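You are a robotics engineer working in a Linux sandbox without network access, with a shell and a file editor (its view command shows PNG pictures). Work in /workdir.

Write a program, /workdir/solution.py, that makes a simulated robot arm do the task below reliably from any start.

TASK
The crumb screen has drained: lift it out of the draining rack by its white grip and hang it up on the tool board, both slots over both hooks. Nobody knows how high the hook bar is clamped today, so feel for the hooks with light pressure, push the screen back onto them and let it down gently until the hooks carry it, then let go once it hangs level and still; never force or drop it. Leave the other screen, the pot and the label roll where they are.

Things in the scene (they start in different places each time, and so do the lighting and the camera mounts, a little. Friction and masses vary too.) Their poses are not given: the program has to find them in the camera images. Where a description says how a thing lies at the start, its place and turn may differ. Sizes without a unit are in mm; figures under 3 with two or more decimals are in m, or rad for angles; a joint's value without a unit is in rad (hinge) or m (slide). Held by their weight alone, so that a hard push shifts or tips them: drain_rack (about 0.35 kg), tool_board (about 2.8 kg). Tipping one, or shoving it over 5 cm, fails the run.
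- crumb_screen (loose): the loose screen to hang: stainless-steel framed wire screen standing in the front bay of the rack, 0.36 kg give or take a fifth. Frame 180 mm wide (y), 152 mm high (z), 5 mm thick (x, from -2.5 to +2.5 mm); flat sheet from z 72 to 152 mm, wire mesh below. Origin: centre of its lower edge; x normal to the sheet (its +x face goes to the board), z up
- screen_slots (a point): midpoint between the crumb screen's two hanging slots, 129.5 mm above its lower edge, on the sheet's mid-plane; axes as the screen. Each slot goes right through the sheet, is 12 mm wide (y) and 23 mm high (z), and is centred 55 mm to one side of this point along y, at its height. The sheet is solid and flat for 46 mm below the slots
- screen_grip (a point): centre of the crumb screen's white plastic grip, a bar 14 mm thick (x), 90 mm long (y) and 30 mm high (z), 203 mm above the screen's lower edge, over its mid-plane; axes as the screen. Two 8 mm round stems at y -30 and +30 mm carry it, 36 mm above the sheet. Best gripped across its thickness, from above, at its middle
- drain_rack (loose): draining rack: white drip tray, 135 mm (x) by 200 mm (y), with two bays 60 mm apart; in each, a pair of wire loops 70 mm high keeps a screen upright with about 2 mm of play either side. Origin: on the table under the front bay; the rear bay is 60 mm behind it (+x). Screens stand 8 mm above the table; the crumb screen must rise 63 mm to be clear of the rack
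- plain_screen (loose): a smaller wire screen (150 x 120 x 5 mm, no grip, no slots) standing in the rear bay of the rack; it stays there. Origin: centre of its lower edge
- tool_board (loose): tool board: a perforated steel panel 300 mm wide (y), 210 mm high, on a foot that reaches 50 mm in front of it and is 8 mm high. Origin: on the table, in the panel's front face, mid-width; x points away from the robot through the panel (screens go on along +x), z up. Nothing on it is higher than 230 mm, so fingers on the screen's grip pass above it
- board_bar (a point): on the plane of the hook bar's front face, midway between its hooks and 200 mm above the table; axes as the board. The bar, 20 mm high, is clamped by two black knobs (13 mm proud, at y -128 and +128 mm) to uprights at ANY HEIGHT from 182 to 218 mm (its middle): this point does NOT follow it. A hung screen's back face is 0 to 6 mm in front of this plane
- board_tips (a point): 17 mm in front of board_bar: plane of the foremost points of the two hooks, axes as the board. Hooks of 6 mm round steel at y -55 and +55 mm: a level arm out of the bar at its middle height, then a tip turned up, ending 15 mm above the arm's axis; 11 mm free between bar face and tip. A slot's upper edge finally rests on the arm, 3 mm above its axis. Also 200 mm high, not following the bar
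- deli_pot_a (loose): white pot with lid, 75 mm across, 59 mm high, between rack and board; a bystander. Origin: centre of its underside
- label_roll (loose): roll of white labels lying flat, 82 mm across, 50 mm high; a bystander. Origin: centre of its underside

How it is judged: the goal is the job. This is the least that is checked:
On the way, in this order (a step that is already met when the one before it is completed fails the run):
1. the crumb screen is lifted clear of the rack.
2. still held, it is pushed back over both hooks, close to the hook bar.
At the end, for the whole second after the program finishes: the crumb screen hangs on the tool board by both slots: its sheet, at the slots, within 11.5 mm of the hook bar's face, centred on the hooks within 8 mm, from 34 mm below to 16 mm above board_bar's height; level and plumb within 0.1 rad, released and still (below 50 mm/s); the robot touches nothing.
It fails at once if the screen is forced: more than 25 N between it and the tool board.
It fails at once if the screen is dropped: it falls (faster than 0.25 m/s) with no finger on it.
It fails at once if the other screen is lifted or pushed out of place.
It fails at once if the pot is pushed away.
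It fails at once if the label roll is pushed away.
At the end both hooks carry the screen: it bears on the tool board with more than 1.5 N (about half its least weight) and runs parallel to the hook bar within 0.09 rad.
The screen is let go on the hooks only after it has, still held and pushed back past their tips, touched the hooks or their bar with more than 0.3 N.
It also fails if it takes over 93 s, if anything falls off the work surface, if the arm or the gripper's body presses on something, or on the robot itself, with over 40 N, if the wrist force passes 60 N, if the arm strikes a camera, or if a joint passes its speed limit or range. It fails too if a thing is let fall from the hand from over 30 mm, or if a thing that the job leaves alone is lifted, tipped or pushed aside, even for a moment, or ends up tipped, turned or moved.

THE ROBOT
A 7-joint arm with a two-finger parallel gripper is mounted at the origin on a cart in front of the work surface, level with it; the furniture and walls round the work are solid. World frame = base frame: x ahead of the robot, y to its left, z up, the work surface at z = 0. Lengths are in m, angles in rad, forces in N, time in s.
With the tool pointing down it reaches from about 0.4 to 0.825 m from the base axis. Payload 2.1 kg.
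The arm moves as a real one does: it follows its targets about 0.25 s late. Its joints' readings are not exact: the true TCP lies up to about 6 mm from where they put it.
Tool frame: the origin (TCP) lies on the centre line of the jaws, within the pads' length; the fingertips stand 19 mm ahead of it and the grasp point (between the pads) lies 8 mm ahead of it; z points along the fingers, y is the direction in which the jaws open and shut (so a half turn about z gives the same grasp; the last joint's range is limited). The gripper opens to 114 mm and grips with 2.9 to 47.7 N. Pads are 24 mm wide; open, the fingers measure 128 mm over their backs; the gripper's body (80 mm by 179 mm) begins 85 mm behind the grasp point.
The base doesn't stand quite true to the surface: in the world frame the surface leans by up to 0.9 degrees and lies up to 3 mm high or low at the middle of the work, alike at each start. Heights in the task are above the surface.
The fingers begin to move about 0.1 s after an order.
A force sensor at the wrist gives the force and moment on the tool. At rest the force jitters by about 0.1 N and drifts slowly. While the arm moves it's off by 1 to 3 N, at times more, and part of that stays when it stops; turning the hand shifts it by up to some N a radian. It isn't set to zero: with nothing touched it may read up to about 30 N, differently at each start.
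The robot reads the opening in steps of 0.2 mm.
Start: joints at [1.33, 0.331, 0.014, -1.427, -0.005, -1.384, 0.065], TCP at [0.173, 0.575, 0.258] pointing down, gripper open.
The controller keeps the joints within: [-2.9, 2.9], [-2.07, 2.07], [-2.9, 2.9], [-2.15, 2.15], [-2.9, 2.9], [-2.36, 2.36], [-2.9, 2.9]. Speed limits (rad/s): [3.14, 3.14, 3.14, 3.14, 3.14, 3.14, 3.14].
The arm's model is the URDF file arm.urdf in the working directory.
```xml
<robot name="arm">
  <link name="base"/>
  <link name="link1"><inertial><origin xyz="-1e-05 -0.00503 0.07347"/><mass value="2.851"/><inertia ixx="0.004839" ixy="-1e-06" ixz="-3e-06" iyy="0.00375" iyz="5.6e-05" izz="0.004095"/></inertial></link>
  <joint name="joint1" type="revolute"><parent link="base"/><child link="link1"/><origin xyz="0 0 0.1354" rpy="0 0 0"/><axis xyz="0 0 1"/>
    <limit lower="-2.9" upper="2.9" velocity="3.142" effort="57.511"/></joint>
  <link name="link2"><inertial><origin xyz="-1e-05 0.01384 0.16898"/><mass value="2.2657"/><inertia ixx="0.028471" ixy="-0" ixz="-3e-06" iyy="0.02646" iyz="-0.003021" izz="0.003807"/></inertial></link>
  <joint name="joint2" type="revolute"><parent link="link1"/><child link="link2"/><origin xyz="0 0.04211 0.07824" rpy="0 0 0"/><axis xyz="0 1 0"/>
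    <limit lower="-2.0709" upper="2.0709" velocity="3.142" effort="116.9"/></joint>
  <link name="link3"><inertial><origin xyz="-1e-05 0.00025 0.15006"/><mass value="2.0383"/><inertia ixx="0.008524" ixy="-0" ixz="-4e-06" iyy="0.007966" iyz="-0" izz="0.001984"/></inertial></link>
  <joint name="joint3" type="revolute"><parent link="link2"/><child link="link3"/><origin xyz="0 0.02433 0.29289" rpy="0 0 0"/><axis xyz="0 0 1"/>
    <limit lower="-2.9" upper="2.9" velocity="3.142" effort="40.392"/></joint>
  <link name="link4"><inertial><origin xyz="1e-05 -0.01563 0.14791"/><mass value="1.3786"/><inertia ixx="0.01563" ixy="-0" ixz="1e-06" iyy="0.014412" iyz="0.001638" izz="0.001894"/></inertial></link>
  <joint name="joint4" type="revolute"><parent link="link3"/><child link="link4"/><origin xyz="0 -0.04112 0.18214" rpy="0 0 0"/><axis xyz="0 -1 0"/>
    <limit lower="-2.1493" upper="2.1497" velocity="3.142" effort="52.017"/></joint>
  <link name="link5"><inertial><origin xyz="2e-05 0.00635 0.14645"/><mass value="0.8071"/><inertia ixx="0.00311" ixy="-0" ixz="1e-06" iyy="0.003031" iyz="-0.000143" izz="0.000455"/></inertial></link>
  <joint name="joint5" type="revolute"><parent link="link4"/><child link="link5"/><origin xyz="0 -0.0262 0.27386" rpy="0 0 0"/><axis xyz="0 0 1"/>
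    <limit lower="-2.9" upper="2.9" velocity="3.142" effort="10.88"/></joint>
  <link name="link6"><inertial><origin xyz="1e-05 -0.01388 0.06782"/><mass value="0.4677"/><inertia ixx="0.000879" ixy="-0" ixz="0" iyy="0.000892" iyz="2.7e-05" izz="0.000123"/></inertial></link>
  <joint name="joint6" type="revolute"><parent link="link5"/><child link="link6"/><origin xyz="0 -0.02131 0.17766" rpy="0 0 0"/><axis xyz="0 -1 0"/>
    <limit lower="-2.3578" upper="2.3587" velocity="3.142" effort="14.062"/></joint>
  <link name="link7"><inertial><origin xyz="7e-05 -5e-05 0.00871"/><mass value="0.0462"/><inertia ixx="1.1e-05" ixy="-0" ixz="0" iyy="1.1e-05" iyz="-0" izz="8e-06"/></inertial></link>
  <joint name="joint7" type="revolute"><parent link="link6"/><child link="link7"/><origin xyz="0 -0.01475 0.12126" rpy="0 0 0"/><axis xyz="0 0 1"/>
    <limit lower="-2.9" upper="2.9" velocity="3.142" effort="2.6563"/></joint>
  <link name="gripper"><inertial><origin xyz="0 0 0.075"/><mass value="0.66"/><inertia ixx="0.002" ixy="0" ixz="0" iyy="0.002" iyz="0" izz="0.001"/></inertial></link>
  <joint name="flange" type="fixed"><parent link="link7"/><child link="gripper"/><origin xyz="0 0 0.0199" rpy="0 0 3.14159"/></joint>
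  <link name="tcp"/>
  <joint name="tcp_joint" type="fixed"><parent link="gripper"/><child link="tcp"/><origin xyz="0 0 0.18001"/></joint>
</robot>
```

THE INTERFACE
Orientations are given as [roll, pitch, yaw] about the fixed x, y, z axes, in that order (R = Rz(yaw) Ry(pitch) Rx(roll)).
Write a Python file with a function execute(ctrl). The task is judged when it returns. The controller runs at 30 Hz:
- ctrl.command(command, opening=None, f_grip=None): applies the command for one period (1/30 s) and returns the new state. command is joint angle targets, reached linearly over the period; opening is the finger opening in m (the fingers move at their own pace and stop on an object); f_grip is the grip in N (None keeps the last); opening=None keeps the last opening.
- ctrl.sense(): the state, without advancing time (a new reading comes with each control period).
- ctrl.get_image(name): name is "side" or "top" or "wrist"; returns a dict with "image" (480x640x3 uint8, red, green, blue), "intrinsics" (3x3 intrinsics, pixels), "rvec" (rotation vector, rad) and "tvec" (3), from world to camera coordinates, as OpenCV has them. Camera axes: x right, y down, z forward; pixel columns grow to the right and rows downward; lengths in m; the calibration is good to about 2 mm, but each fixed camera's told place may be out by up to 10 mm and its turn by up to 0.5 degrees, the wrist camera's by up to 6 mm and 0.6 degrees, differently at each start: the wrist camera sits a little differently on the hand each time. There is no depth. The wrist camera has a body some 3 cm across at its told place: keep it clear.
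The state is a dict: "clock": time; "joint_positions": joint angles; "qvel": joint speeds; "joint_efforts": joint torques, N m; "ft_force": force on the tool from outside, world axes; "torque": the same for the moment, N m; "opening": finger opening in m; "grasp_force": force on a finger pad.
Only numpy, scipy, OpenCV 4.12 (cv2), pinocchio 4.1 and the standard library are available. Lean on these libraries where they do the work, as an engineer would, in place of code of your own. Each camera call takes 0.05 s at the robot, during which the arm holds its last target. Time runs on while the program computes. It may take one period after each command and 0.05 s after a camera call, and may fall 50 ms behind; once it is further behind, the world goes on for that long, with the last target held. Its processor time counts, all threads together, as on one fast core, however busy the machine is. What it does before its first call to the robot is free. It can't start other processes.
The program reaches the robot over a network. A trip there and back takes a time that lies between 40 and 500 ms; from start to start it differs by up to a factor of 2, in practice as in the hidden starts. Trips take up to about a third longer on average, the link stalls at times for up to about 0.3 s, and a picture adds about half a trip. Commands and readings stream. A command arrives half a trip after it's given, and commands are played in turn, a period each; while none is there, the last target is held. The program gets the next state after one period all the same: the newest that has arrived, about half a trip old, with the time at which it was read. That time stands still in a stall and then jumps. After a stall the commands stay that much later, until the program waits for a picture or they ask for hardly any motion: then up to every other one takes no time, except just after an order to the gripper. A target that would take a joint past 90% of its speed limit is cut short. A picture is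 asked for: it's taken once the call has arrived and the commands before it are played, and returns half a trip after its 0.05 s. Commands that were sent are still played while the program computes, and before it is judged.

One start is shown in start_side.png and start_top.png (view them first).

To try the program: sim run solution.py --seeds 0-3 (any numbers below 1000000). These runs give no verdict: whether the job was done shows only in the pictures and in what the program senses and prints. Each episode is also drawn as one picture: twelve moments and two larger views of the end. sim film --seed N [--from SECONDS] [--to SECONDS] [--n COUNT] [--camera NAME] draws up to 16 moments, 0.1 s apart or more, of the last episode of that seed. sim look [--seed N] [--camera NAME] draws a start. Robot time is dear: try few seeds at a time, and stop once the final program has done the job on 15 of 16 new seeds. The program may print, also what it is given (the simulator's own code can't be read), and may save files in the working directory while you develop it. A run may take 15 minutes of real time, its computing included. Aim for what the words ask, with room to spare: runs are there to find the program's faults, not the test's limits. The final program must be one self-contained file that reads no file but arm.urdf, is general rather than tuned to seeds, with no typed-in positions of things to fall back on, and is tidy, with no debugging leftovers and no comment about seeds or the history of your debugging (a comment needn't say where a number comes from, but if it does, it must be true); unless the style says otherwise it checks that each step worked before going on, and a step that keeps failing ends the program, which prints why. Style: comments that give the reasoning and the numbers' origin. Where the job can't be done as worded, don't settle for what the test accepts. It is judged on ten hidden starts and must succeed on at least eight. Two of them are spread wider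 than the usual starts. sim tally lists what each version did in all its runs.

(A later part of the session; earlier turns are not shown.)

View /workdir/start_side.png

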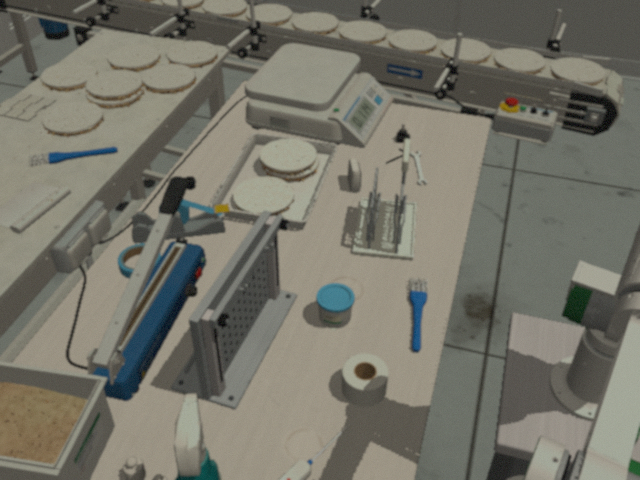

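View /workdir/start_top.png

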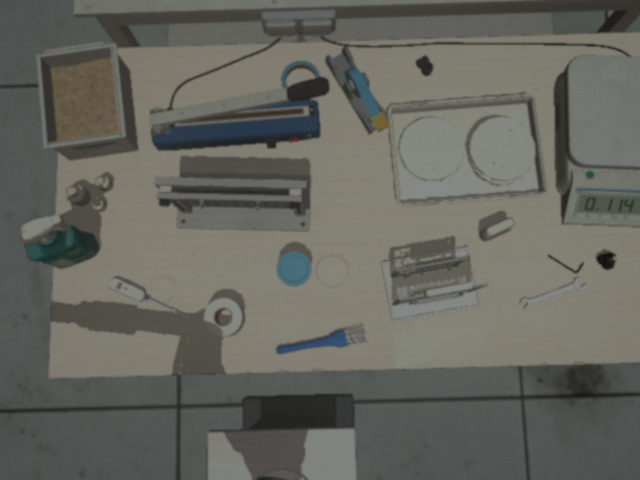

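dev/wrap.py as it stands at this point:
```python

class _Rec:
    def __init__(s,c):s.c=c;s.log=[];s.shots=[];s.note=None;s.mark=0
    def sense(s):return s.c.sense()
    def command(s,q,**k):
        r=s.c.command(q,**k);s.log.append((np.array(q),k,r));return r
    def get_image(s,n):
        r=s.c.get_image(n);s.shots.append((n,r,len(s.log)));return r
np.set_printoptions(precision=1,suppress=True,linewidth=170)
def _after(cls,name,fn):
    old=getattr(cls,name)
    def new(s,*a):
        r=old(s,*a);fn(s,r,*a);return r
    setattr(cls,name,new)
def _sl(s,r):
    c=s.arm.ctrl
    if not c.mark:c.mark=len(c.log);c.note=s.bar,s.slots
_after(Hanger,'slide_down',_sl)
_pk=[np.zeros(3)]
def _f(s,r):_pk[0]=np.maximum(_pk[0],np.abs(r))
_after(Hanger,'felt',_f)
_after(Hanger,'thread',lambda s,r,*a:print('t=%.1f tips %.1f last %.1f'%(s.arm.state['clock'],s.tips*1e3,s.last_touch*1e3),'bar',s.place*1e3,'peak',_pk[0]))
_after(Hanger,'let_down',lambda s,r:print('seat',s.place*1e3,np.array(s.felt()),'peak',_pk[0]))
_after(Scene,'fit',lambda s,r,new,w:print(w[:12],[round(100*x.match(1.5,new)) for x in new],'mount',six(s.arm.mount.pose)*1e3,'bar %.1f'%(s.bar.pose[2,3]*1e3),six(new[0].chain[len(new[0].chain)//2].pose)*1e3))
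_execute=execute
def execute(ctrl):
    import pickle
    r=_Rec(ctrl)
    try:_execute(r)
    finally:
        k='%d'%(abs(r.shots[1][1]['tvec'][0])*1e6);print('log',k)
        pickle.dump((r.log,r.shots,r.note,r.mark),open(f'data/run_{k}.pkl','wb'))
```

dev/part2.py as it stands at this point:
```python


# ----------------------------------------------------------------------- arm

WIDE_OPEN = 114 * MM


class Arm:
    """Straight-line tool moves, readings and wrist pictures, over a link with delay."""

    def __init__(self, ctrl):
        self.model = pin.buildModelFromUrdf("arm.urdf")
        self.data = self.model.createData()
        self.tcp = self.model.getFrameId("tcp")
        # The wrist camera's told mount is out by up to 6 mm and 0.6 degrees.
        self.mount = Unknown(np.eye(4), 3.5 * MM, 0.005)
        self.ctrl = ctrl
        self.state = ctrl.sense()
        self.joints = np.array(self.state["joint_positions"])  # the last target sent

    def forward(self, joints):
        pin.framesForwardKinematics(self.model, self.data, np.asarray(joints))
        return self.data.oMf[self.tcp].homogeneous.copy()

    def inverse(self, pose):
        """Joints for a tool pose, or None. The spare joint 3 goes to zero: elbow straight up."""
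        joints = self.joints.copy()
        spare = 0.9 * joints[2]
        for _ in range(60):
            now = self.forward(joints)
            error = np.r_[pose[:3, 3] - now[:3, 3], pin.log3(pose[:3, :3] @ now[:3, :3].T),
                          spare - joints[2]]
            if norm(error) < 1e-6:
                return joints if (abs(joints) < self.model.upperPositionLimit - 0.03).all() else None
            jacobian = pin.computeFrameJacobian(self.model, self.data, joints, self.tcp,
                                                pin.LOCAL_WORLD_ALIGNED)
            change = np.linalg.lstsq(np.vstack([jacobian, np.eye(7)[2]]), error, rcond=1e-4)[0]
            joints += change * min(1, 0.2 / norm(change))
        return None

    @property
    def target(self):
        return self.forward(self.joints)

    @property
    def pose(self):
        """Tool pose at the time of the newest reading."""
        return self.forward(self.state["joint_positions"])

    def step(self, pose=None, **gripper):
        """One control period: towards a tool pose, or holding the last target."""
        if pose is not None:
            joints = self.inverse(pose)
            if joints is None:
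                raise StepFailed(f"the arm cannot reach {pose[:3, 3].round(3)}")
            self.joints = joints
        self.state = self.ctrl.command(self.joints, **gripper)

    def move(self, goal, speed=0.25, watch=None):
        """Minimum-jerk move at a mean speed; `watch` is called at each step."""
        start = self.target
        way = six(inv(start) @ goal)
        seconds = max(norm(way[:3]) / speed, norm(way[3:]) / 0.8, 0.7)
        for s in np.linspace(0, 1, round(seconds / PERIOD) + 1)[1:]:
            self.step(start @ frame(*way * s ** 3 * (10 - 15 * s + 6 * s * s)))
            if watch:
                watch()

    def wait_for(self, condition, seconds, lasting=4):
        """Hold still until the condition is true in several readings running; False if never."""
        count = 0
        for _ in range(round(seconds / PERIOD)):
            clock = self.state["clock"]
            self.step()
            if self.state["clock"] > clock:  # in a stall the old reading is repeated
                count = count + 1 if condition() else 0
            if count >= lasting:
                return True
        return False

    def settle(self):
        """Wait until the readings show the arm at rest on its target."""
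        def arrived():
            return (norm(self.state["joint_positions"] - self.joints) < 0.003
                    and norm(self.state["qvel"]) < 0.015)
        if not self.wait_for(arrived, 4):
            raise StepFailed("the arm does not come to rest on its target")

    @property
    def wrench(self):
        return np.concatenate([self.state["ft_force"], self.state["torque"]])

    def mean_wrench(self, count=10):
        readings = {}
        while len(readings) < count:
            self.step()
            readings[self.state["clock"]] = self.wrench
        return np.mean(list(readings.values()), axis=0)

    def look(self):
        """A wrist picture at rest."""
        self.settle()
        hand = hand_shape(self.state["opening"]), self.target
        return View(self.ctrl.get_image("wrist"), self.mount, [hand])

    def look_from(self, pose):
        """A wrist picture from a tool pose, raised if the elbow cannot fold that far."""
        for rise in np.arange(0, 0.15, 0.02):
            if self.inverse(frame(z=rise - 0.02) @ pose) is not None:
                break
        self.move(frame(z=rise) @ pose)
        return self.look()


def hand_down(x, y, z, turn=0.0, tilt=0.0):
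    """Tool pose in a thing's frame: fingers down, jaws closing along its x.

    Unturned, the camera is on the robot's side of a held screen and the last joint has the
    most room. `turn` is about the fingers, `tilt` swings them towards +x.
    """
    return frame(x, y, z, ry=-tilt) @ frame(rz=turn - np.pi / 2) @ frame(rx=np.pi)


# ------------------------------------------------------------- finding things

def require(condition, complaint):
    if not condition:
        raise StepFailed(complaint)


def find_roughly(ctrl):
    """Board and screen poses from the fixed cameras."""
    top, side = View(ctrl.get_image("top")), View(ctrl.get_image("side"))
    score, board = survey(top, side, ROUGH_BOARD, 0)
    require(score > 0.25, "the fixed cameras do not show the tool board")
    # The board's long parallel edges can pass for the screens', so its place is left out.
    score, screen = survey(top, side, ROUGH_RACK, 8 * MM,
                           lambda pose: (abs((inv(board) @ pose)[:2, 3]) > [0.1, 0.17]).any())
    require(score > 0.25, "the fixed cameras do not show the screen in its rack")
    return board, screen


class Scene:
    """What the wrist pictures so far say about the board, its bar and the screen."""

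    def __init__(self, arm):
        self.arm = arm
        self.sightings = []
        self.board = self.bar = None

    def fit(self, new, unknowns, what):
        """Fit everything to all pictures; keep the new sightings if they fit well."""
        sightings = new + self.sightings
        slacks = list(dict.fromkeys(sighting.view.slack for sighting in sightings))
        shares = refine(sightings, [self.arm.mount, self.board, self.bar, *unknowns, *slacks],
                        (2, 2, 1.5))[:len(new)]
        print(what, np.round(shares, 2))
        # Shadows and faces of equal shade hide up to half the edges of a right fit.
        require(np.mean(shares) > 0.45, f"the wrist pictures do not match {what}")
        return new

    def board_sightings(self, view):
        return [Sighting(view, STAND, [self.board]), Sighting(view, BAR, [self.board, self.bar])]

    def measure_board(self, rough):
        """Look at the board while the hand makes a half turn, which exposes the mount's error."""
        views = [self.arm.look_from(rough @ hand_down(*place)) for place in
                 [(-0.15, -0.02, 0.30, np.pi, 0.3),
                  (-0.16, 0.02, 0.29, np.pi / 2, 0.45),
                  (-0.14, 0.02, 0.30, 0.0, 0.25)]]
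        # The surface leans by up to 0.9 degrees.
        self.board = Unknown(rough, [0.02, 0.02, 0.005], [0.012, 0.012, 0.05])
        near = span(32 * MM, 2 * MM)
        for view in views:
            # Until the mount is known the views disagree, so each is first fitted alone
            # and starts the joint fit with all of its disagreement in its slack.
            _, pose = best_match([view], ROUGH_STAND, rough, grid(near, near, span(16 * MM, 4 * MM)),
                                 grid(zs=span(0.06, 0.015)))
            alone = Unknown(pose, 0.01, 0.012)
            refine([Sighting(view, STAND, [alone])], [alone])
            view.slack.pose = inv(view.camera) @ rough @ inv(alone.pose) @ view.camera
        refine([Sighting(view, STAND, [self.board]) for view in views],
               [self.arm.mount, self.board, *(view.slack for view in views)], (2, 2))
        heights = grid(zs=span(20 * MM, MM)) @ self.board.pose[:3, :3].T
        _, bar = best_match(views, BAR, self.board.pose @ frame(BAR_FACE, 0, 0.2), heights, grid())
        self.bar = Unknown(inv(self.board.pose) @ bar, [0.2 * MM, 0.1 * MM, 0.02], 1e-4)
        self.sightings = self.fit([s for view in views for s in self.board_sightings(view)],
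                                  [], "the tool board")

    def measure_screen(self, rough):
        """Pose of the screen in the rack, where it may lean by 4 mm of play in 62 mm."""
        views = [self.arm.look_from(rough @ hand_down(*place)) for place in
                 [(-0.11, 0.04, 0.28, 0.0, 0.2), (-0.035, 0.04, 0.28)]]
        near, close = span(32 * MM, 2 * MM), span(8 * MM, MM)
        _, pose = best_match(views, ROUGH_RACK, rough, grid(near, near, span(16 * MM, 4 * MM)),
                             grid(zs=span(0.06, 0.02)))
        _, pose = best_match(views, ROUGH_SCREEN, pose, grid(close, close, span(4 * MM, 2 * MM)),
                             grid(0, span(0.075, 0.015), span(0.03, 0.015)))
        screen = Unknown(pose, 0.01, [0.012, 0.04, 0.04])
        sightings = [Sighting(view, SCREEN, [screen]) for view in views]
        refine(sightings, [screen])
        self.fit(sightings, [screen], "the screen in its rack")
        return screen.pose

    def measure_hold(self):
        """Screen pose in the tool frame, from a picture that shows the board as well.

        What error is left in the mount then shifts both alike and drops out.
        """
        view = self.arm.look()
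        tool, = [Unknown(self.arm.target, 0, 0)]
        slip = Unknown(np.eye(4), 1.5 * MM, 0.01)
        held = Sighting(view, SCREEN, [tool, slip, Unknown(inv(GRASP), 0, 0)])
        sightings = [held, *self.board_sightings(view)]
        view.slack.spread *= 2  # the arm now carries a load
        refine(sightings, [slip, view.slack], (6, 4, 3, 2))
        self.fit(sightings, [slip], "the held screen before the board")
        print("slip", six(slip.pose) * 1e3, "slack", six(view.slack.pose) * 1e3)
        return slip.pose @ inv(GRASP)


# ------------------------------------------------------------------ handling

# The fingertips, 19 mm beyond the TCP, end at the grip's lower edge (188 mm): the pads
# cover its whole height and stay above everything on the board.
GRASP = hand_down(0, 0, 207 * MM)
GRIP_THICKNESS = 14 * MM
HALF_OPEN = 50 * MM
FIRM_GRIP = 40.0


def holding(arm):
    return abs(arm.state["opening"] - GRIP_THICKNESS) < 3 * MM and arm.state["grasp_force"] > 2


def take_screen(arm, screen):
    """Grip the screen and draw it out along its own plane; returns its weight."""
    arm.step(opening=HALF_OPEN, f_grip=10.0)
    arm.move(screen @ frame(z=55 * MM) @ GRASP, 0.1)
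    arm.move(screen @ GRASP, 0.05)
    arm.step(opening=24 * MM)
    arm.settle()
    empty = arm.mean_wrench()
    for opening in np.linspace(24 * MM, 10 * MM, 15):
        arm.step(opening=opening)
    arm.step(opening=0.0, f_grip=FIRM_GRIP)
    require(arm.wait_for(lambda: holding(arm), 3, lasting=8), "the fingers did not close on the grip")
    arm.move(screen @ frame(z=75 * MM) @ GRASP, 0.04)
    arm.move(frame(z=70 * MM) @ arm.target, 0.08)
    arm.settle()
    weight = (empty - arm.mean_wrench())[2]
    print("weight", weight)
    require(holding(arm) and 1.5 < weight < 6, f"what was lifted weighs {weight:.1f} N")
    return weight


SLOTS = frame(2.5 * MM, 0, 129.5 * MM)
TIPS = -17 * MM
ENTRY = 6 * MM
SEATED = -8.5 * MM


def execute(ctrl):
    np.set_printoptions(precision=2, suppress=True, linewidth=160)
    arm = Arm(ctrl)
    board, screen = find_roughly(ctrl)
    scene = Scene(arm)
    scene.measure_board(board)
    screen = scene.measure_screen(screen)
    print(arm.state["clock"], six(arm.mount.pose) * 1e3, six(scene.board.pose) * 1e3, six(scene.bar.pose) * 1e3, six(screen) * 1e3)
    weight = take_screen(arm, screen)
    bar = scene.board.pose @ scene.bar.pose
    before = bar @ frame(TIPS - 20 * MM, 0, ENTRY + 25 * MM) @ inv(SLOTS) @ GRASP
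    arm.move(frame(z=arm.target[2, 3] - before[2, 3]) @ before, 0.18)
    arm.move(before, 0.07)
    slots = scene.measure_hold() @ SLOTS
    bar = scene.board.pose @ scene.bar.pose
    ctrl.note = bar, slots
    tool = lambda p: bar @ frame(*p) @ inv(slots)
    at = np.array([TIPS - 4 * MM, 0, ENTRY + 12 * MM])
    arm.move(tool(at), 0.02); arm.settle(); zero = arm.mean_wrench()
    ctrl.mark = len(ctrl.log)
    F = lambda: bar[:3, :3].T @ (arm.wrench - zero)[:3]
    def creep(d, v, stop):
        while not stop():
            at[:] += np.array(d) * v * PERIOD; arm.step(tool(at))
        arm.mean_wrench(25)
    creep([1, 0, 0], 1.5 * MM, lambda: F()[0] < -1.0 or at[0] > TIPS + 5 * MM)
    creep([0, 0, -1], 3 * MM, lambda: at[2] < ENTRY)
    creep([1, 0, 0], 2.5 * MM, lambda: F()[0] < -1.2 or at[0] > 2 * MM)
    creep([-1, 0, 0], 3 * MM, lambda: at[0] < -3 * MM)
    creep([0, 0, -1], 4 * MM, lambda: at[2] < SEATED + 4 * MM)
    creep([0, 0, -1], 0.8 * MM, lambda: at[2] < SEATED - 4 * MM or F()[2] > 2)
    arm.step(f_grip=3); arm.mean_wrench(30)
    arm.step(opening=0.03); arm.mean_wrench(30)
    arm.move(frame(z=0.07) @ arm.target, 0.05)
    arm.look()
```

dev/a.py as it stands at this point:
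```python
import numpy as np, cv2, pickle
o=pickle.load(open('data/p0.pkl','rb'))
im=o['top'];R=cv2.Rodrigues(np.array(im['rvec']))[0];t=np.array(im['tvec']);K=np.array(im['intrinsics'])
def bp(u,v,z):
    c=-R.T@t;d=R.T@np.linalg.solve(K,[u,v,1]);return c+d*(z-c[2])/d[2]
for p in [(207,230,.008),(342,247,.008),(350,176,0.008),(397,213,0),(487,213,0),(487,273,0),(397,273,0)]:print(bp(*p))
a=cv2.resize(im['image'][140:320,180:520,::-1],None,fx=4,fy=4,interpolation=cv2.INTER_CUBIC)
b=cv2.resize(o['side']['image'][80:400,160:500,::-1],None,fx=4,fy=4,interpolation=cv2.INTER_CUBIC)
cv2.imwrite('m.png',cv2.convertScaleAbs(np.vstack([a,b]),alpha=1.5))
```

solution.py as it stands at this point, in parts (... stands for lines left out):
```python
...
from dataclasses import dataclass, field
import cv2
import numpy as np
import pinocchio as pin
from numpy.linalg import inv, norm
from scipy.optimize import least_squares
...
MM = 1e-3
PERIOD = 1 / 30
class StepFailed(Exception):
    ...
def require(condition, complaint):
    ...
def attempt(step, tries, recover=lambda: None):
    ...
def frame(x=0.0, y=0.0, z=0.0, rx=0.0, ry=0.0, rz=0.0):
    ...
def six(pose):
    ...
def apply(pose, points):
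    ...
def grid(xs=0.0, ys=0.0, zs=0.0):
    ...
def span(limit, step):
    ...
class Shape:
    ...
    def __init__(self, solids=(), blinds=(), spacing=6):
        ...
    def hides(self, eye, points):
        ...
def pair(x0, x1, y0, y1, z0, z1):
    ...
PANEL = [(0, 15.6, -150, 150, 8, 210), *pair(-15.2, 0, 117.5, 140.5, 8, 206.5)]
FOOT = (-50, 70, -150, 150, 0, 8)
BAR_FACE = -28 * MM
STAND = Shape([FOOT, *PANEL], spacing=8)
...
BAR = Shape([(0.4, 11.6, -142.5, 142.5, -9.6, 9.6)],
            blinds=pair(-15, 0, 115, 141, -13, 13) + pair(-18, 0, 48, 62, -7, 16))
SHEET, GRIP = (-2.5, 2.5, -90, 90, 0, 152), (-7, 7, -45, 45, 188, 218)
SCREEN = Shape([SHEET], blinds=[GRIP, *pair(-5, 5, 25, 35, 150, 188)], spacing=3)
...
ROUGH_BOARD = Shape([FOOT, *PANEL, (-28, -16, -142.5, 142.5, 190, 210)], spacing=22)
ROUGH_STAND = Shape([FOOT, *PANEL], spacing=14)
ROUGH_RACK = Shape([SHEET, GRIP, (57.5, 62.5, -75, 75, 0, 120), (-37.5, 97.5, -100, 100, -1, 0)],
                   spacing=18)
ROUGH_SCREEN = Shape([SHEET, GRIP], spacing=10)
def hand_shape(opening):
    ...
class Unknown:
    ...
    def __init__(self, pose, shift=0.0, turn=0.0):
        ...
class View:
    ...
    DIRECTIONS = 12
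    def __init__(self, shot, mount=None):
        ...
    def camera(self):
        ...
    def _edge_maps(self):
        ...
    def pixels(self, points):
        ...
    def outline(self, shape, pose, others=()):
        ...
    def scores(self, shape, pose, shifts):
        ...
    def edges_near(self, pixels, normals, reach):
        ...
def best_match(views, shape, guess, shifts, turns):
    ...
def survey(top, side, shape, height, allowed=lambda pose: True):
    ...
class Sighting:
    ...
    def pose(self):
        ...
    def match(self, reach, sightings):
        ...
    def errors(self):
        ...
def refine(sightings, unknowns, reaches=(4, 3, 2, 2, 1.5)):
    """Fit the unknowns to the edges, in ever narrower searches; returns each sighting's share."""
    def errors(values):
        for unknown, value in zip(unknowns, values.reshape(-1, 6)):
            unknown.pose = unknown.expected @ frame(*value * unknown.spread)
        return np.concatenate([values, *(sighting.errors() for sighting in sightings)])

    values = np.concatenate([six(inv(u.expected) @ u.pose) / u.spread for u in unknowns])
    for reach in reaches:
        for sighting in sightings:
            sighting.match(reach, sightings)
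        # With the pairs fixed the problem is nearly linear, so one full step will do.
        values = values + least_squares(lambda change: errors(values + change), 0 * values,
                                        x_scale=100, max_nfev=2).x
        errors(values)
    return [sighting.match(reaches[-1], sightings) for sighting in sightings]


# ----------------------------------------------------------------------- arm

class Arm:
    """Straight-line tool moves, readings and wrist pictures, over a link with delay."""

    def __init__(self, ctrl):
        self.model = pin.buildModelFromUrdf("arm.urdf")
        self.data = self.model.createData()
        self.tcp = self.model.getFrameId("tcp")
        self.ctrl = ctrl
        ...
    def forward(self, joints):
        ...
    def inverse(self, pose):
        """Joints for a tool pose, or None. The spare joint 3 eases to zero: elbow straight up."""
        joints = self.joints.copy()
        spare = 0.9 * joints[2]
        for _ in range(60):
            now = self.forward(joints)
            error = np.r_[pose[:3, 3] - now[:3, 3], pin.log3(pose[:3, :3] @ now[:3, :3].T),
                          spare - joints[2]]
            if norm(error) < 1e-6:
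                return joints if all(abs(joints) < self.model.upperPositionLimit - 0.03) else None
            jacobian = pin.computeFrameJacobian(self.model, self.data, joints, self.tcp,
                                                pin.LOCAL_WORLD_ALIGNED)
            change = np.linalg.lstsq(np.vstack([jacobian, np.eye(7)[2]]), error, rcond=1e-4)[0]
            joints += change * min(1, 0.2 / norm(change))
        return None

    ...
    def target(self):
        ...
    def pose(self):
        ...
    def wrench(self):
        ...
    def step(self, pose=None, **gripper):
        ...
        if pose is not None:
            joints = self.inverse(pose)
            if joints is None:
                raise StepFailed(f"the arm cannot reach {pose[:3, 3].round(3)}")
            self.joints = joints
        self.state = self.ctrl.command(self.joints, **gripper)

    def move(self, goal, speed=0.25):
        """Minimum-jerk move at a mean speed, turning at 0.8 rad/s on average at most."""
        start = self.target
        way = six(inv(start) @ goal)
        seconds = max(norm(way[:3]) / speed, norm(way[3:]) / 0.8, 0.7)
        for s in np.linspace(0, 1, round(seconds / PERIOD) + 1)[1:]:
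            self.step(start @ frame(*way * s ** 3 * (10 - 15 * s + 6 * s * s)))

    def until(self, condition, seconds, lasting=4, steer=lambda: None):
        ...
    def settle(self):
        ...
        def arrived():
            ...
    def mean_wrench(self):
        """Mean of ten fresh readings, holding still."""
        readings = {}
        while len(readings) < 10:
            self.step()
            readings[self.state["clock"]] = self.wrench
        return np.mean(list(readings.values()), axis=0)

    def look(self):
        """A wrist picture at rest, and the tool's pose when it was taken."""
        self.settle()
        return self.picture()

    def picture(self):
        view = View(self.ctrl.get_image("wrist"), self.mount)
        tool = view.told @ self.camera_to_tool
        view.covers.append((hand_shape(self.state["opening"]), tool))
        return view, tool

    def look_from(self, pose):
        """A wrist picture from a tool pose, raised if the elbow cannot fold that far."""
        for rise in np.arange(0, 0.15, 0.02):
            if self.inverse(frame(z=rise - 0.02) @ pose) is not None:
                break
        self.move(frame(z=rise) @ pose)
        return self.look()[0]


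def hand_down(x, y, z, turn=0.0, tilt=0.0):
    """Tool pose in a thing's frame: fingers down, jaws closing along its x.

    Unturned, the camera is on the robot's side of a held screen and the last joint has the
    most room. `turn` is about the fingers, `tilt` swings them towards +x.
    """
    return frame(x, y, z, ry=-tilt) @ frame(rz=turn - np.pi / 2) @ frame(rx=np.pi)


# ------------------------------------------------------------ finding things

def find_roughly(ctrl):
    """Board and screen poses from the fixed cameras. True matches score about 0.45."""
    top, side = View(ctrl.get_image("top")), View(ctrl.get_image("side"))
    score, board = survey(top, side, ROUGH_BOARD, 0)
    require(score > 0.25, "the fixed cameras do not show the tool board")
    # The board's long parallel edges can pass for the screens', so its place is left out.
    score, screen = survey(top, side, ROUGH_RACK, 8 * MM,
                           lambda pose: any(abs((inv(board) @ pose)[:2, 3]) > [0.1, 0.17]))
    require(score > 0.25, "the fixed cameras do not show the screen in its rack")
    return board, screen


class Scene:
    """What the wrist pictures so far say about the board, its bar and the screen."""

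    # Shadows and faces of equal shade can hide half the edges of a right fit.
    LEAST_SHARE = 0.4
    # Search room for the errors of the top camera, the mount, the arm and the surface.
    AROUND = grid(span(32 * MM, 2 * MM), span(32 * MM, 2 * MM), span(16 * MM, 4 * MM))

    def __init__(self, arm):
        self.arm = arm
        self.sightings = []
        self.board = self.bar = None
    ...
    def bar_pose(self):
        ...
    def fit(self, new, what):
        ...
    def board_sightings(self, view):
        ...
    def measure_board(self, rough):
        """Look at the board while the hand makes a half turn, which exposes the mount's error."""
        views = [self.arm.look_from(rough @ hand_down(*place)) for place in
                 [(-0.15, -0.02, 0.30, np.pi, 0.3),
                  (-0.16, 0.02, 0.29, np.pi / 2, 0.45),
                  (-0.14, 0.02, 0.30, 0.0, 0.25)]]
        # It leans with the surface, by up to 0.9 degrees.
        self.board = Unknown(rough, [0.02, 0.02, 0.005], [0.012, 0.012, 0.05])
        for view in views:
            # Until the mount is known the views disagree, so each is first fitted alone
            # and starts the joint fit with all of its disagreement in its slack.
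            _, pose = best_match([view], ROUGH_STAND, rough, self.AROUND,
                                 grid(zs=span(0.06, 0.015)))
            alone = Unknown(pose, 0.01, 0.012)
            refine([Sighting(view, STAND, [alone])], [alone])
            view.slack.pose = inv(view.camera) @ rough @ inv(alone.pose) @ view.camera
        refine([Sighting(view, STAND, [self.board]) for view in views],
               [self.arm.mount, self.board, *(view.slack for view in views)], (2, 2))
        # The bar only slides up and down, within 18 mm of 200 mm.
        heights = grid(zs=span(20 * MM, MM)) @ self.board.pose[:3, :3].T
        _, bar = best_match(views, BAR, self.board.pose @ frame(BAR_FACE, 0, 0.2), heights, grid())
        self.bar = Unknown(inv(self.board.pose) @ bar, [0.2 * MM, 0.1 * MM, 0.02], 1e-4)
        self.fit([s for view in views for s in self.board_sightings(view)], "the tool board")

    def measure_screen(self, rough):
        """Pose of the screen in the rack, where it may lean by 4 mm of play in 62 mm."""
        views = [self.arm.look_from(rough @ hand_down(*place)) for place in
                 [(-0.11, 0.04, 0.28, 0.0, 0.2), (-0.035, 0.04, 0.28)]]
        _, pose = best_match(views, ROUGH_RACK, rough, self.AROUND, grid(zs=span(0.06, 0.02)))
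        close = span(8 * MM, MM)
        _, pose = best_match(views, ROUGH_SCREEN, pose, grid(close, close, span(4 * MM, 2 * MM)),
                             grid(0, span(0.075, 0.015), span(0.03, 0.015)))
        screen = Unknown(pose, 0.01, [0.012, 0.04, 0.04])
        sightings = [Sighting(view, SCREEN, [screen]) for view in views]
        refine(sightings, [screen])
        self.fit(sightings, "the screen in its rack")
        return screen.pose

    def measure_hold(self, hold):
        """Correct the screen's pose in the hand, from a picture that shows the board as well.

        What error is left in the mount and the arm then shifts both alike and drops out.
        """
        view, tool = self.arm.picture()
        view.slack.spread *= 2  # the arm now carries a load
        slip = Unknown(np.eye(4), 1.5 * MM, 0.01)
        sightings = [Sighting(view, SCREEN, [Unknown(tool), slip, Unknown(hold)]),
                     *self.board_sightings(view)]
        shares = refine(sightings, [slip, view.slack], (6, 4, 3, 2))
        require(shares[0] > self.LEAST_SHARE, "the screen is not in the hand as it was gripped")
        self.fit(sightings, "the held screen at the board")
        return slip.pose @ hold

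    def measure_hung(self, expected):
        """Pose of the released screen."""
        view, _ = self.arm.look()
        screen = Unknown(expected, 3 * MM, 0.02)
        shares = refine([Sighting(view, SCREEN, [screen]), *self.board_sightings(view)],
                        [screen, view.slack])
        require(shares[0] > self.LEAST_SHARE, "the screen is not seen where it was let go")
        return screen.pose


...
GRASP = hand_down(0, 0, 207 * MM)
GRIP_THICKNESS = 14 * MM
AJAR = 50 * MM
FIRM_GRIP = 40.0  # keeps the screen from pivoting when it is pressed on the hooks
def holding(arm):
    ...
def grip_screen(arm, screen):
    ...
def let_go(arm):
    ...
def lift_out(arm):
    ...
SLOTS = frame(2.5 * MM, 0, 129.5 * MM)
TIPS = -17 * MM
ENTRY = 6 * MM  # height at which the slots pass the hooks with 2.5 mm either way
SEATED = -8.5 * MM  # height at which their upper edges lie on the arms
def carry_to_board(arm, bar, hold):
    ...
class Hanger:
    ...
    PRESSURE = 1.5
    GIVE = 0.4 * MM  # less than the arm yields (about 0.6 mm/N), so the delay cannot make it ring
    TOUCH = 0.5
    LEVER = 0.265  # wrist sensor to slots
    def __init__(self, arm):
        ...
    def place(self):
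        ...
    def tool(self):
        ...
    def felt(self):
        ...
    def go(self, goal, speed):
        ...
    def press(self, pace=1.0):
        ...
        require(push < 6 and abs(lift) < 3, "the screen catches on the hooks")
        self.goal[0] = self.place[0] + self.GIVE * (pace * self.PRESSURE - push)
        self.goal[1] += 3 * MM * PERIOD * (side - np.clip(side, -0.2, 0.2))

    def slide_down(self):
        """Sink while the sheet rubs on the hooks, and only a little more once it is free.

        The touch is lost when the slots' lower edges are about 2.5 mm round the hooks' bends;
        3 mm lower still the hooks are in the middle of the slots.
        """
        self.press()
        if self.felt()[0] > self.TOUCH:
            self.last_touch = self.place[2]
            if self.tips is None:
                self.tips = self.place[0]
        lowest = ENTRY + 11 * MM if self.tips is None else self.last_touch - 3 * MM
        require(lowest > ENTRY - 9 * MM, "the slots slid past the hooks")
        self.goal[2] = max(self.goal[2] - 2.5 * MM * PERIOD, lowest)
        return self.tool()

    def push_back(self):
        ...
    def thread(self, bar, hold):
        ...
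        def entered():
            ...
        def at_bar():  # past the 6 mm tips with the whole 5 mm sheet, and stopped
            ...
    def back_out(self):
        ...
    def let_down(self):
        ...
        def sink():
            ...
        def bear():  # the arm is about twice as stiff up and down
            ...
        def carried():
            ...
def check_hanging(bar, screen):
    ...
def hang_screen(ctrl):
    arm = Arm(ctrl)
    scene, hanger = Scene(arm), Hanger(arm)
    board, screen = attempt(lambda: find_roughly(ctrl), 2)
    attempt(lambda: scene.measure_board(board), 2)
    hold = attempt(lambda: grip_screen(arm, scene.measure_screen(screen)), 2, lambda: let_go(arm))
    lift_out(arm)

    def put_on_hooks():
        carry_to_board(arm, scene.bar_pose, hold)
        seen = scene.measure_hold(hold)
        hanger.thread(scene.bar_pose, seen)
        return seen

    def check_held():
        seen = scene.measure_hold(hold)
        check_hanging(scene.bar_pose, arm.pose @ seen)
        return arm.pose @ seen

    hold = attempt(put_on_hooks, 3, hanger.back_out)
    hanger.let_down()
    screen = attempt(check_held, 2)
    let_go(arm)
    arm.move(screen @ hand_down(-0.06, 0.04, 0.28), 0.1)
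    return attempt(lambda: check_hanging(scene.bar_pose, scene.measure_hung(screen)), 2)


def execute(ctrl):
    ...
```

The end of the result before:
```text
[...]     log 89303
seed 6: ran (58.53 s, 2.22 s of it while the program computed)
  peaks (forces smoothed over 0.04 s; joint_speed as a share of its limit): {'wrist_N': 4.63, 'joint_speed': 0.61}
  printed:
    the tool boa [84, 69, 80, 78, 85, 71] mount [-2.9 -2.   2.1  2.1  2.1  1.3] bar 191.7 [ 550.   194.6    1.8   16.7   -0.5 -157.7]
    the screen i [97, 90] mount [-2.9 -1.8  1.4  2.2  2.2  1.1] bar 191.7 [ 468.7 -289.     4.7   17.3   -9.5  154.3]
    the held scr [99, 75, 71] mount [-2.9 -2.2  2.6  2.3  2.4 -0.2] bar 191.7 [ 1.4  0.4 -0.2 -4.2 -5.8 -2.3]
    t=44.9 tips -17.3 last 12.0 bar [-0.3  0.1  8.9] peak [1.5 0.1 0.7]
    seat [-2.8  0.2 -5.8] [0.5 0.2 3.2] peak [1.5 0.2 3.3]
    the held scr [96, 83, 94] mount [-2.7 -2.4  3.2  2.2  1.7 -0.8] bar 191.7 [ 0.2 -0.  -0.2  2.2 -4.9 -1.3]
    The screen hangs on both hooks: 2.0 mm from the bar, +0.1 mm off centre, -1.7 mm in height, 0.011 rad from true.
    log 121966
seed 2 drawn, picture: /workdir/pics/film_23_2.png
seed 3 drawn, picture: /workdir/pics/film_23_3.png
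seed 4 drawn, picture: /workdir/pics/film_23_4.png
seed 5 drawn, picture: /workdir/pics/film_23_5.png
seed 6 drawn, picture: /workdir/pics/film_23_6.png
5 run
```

```bash
cd /workdir; cat > dev/fin.py <<'E'
import sys,pickle,cv2,numpy as np
np.set_printoptions(precision=1,suppress=True,linewidth=170)
I=[]
for k in sys.argv[1:]:
    log,shots,note,mark=pickle.load(open(f'data/run_{k}.pkl','rb'))
    im=shots[-1][1]['image'][20:330,130:290,::-1]
    I.append(cv2.putText(cv2.resize(cv2.convertScaleAbs(np.rot90(im,-1).copy(),alpha=1.7),None,fx=2,fy=2,interpolation=cv2.INTER_CUBIC),k,(5,310),0,.6,(0,0,255)))
    W=np.array([np.r_[s['ft_force'],s['torque']] for _,_,s in log]);g=next(i for i,l in enumerate(log) if l[1].get('opening')==0)
    W-=W[g-20:g-12].mean(0)
    print(k,'grasp: moment/.25 over time',np.array([np.linalg.norm(W[i:i+8,3:5],axis=1).max()/.25 for i in range(g-8,g+90,8)]),'Fz',W[g-8:g+90,2].min().round(1),W[g-8:g+90,2].max().round(1))
while len(I)%3:I.append(I[0]*0)
cv2.imwrite('m.png',np.vstack([np.hstack(I[j:j+3]) for j in range(0,len(I),3)]))
E
python3 dev/fin.py 87803 79485 94312 87088 89303 121966
```

View /workdir/m.png

```text
87803 grasp: moment/.25 over time [0.1 0.4 0.3 0.3 0.3 2.1 1.4 0.7 0.3 0.1 0.1 0.1 0.1] Fz -4.5 0.1
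79485 grasp: moment/.25 over time [0.1 0.1 0.1 0.1 0.1 1.5 1.2 0.3 0.2 0.1 0.1 0.1 0.1] Fz -5.0 0.1
94312 grasp: moment/.25 over time [0.1 0.4 0.5 0.5 0.7 1.2 0.2 0.1 0.1 0.1 0.1 0.1 0.1] Fz -4.6 0.2
87088 grasp: moment/.25 over time [0.1 0.5 0.4 0.4 1.9 2.  0.8 0.2 0.1 0.1 0.1 0.1 0.1] Fz -5.0 0.3
89303 grasp: moment/.25 over time [0.1 0.4 0.3 0.4 0.4 1.  0.3 0.2 0.1 0.1 0.1 0.1 0.1] Fz -3.9 0.2
121966 grasp: moment/.25 over time [0.1 0.4 0.4 0.4 0.4 1.8 2.4 0.7 0.5 0.1 0.1 0.1 0.1] Fz -5.0 0.2
```

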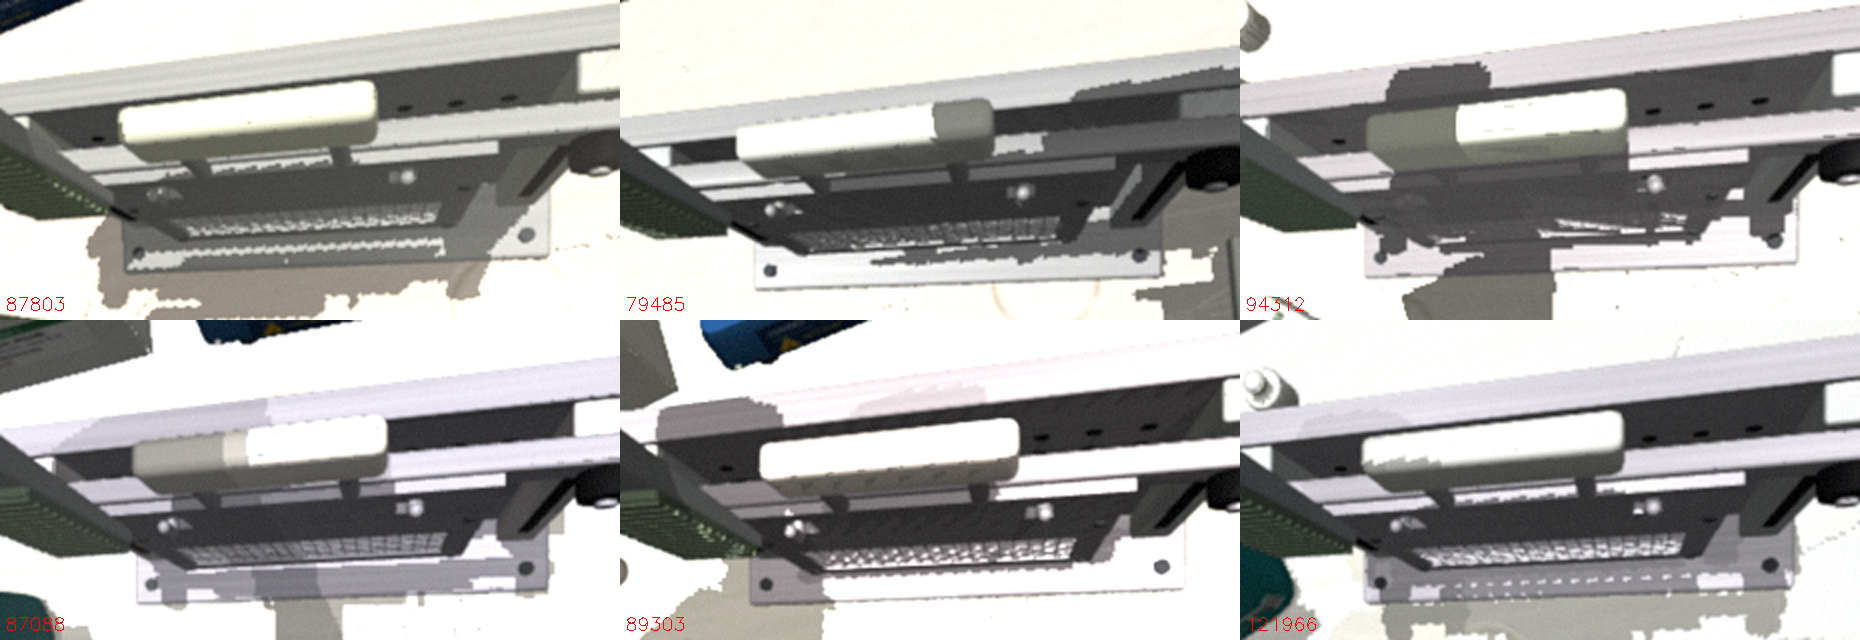

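```bash
cd /workdir; python3 - <<'E'
s=open('solution.py').read()
def rep(a,b):
    global s
    assert s.count(a)==1,a
    s=s.replace(a,b)
rep('''class Arm:
''','''WIDE_OPEN = 114 * MM


def min_jerk(seconds):
    """Share of the way at each control period of a smooth move, which lasts 0.7 s at least."""
    s = np.linspace(0, 1, round(max(seconds, 0.7) / PERIOD) + 1)[1:]
    return s ** 3 * (10 - 15 * s + 6 * s * s)


class Arm:
''')
rep('"""Straight-line tool moves, readings','"""Moves, readings')
rep('''"""Minimum-jerk move at a mean speed,''','''"""Straight move at a mean speed,''')
rep('''        seconds = max(norm(way[:3]) / speed, norm(way[3:]) / 0.8, 0.7)
        for s in np.linspace(0, 1, round(seconds / PERIOD) + 1)[1:]:
            self.step(start @ frame(*way * s ** 3 * (10 - 15 * s + 6 * s * s)))
''','''        for share in min_jerk(max(norm(way[:3]) / speed, norm(way[3:]) / 0.8)):
            self.step(start @ frame(*way * share))
''')
rep("def move(self, goal, speed=0.25):","def move(self, goal, speed):")
rep('''            joints += change * min(1, 0.2 / norm(change))
''','''            joints += change * min(1, 0.2 / norm(change))
            joints = (joints + np.pi) % (2 * np.pi) - np.pi
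''')
a=s.index("    def look(self):");b=s.index("def hand_down")
s=s[:a]+'''    def picture(self):
        """A wrist picture, and the tool's pose when it was taken."""
        view = View(self.ctrl.get_image("wrist"), self.mount)
        tool = view.told @ self.camera_to_tool
        view.covers.append((hand_shape(self.state["opening"]), tool))
        return view, tool

    def look_from(self, pose):
        """Take the open, empty hand to a pose for a picture; higher if the elbow needs it.

        The way is straight in joint space, so that it cannot leave the joints' ranges.
        """
        goals = (self.inverse(frame(z=rise) @ pose) for rise in np.arange(0, 0.16, 0.015))
        goal = next((joints for joints in goals if joints is not None), None)
        require(goal is not None, "the arm cannot reach a place to look from")
        start, way = self.joints, goal - self.joints
        distance = norm((self.forward(goal) - self.target)[:3, 3])
        for share in min_jerk(max(distance / 0.2, abs(way).max() / 0.8)):
            self.joints = start + share * way
            self.step(opening=WIDE_OPEN)
        self.settle()
        return self.picture()[0]


'''+s[b:]
rep("view, _ = self.arm.look()","view = self.arm.look_from(expected @ self.SCREEN_FRONT)")
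rep('''        views = [self.arm.look_from(rough @ hand_down(*place)) for place in
                 [(-0.11, 0.04, 0.28, 0.0, 0.2), (-0.035, 0.04, 0.28)]]
''','''        views = [self.arm.look_from(rough @ tool) for tool in (self.SCREEN_FRONT, self.SCREEN_TOP)]
''')
rep('''span(16 * MM, 4 * MM))

    def __init__''','''span(16 * MM, 4 * MM))
    # Tool poses that show the whole screen, the fingertips 30 mm or more above its grip.
    SCREEN_FRONT = hand_down(-0.11, 0.04, 0.28, tilt=0.2)
    SCREEN_TOP = hand_down(-0.035, 0.04, 0.28)

    def __init__''')
rep("    arm.move(screen @ hand_down(-0.06, 0.04, 0.28), 0.1)\n","")
rep('''        slip = Unknown(np.eye(4), 1.5 * MM, 0.01)
''','''        # Gripped over its centre of mass, it has little reason to pivot about the jaws' axis.
        slip = Unknown(np.eye(4), 1.5 * MM, [0.01, 0.004, 0.01])
''')
rep("screen = Unknown(expected, 3 * MM, 0.02)","screen = Unknown(expected, 2 * MM, 0.02)")
rep('''The touch is lost when the slots' lower edges are about 2.5 mm round the hooks' bends;
        3 mm lower still the hooks are in the middle of the slots.''','''The touch is lost when the slots' lower edges are about 2 mm round the hooks' bends;
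        3 mm lower still the hooks are near the middle of the slots.''')
open('solution.py','w').write(s)
E
cat > dev/kin.py <<'E'
import sys,pickle;sys.path[:0]=['.']
from solution import *
shot=pickle.load(open('data/p0.pkl','rb'))['wrist']
class C:
    def __init__(s):s.Q=[np.array([1.33, 0.331, 0.014, -1.427, -0.005, -1.384, 0.065])]
    def sense(s):return dict(clock=len(s.Q)/30,joint_positions=s.Q[-1],qvel=np.zeros(7),opening=.014,grasp_force=40)
    def command(s,q,**k):s.Q.append(q.copy());return s.sense()
    def get_image(s,n):return shot
View._edge_maps=lambda s:None
r=np.random.default_rng(0);R=[]
for i in range(200):
    b=frame(r.uniform(.5,.7),r.uniform(-.12,.3),0,rz=r.uniform(-.4,.4));s=frame(r.uniform(.37,.56),r.uniform(-.47,-.14),.008,ry=r.uniform(-.06,.06),rz=r.uniform(-.4,.4))
    c=C();a=Arm(c)
    try:
        for p in [(-0.15, -0.02, 0.30, np.pi, 0.3),(-0.16, 0.02, 0.29, np.pi / 2, 0.45),(-0.14, 0.02, 0.30, 0.0, 0.25)]*(1+i%2):a.look_from(b@hand_down(*p))
        for t in (Scene.SCREEN_FRONT,Scene.SCREEN_TOP):a.look_from(s@t)
        low=min(apply(a.forward(q),np.array([[0,.064,.019],[0,-.064,.019]]))[:,2].min() for q in c.Q[40::3])
        h=grip_screen(a,s);lift_out(a);bar=b@frame(BAR_FACE,0,.182);carry_to_board(a,bar,h)
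        hung=bar@frame(0,0,SEATED)@inv(SLOTS);a.move(hung@GRASP,.05);a.move(frame(z=.06)@a.target,.05);a.look_from(hung@Scene.SCREEN_FRONT)
        Q=np.array(c.Q);R.append([low,abs(np.diff(Q,axis=0)).max()*30,*abs(Q).max(0)])
    except StepFailed as e:print(six(b).round(2),six(s).round(2),e)
print(np.min(R,0).round(3),np.max(R,0).round(3))
E
python3 dev/kin.py
python3 - <<'E'
s=open('/workdir/dev/wrap.py').read()
s=s.replace("    try:_execute(r)\n","    try:_execute(r);r.get_image('top')\n")
open('/workdir/dev/wrap.py','w').write(s)
E
sed -i "s/im=shots\[-1\]/im=shots[-2]/; s/\[20:330,130:290/[20:330,100:260/" dev/fin.py
cat > dev/inj.py <<'E'
_th=Hanger.thread;_err=[(0,.010,0),(0.001,.004,-.002)]
def _t(s,bar,hold):return _th(s,bar@frame(*(_err.pop(0) if _err else (0,0,0))),hold)
Hanger.thread=_t
E
cat solution.py dev/wrap.py dev/inj.py > dev/t_inj.py; sim run dev/t_inj.py --seeds 7
```

```text
[0.244 1.489 1.33  0.331 0.014 1.726 0.024 1.553 1.646] [0.263 1.751 1.33  0.635 0.014 2.119 0.47  1.795 2.869]
seed 7: ran (70.78 s, 2.39 s of it while the program computed)
  peaks (forces smoothed over 0.04 s; joint_speed as a share of its limit): {'wrist_N': 4.04, 'joint_speed': 0.46}
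  printed:
    the tool boa [82, 68, 79, 79, 81, 82] mount [ 1.  -1.2 -0.   5.  -2.2 -0.1] bar 192.6 [ 561.8  208.6    0.9   16.5    0.1 -100.5]
    the screen i [99, 93] mount [ 1.1 -0.9 -1.   5.1 -2.3  0.4] bar 192.6 [ 497.1 -384.3    2.9   17.6  -11.9  128.8]
    the held scr [99, 81, 80] mount [ 1.1 -1.  -0.2  5.6 -2.2 -1.2] bar 192.6 [ 1.4 -0.4 -0.3 -6.3 -4.2  0.4]
    Trying again: the slots slid past the hooks.
    the held scr [98, 81, 83] mount [ 1.  -1.   0.2  6.  -2.2 -1.9] bar 192.7 [ 1.3 -0.3 -0.3 -5.7 -4.  -1. ]
    t=58.3 tips -18.3 last 12.2 bar [-1.4 -1.9  9.9] peak [1.8 1.1 0.5]
    seat [-3.7 -1.9 -3.6] [0.4 0.2 3.3] peak [1.8 1.1 3.3]
    the held scr [94, 91, 98] mount [ 1.2 -1.1  0.7  6.2 -2.6 -2.5] bar 192.6 [ 0.  -0.2 -0.3  0.9 -3.6  0.2]
    The screen hangs on both hooks: 3.6 mm from the bar, +2.9 mm off centre, +3.3 mm in height, 0.007 rad from true.
    log 116613
seed 7 drawn, picture: /workdir/pics/film_24_7.png
1 run
```

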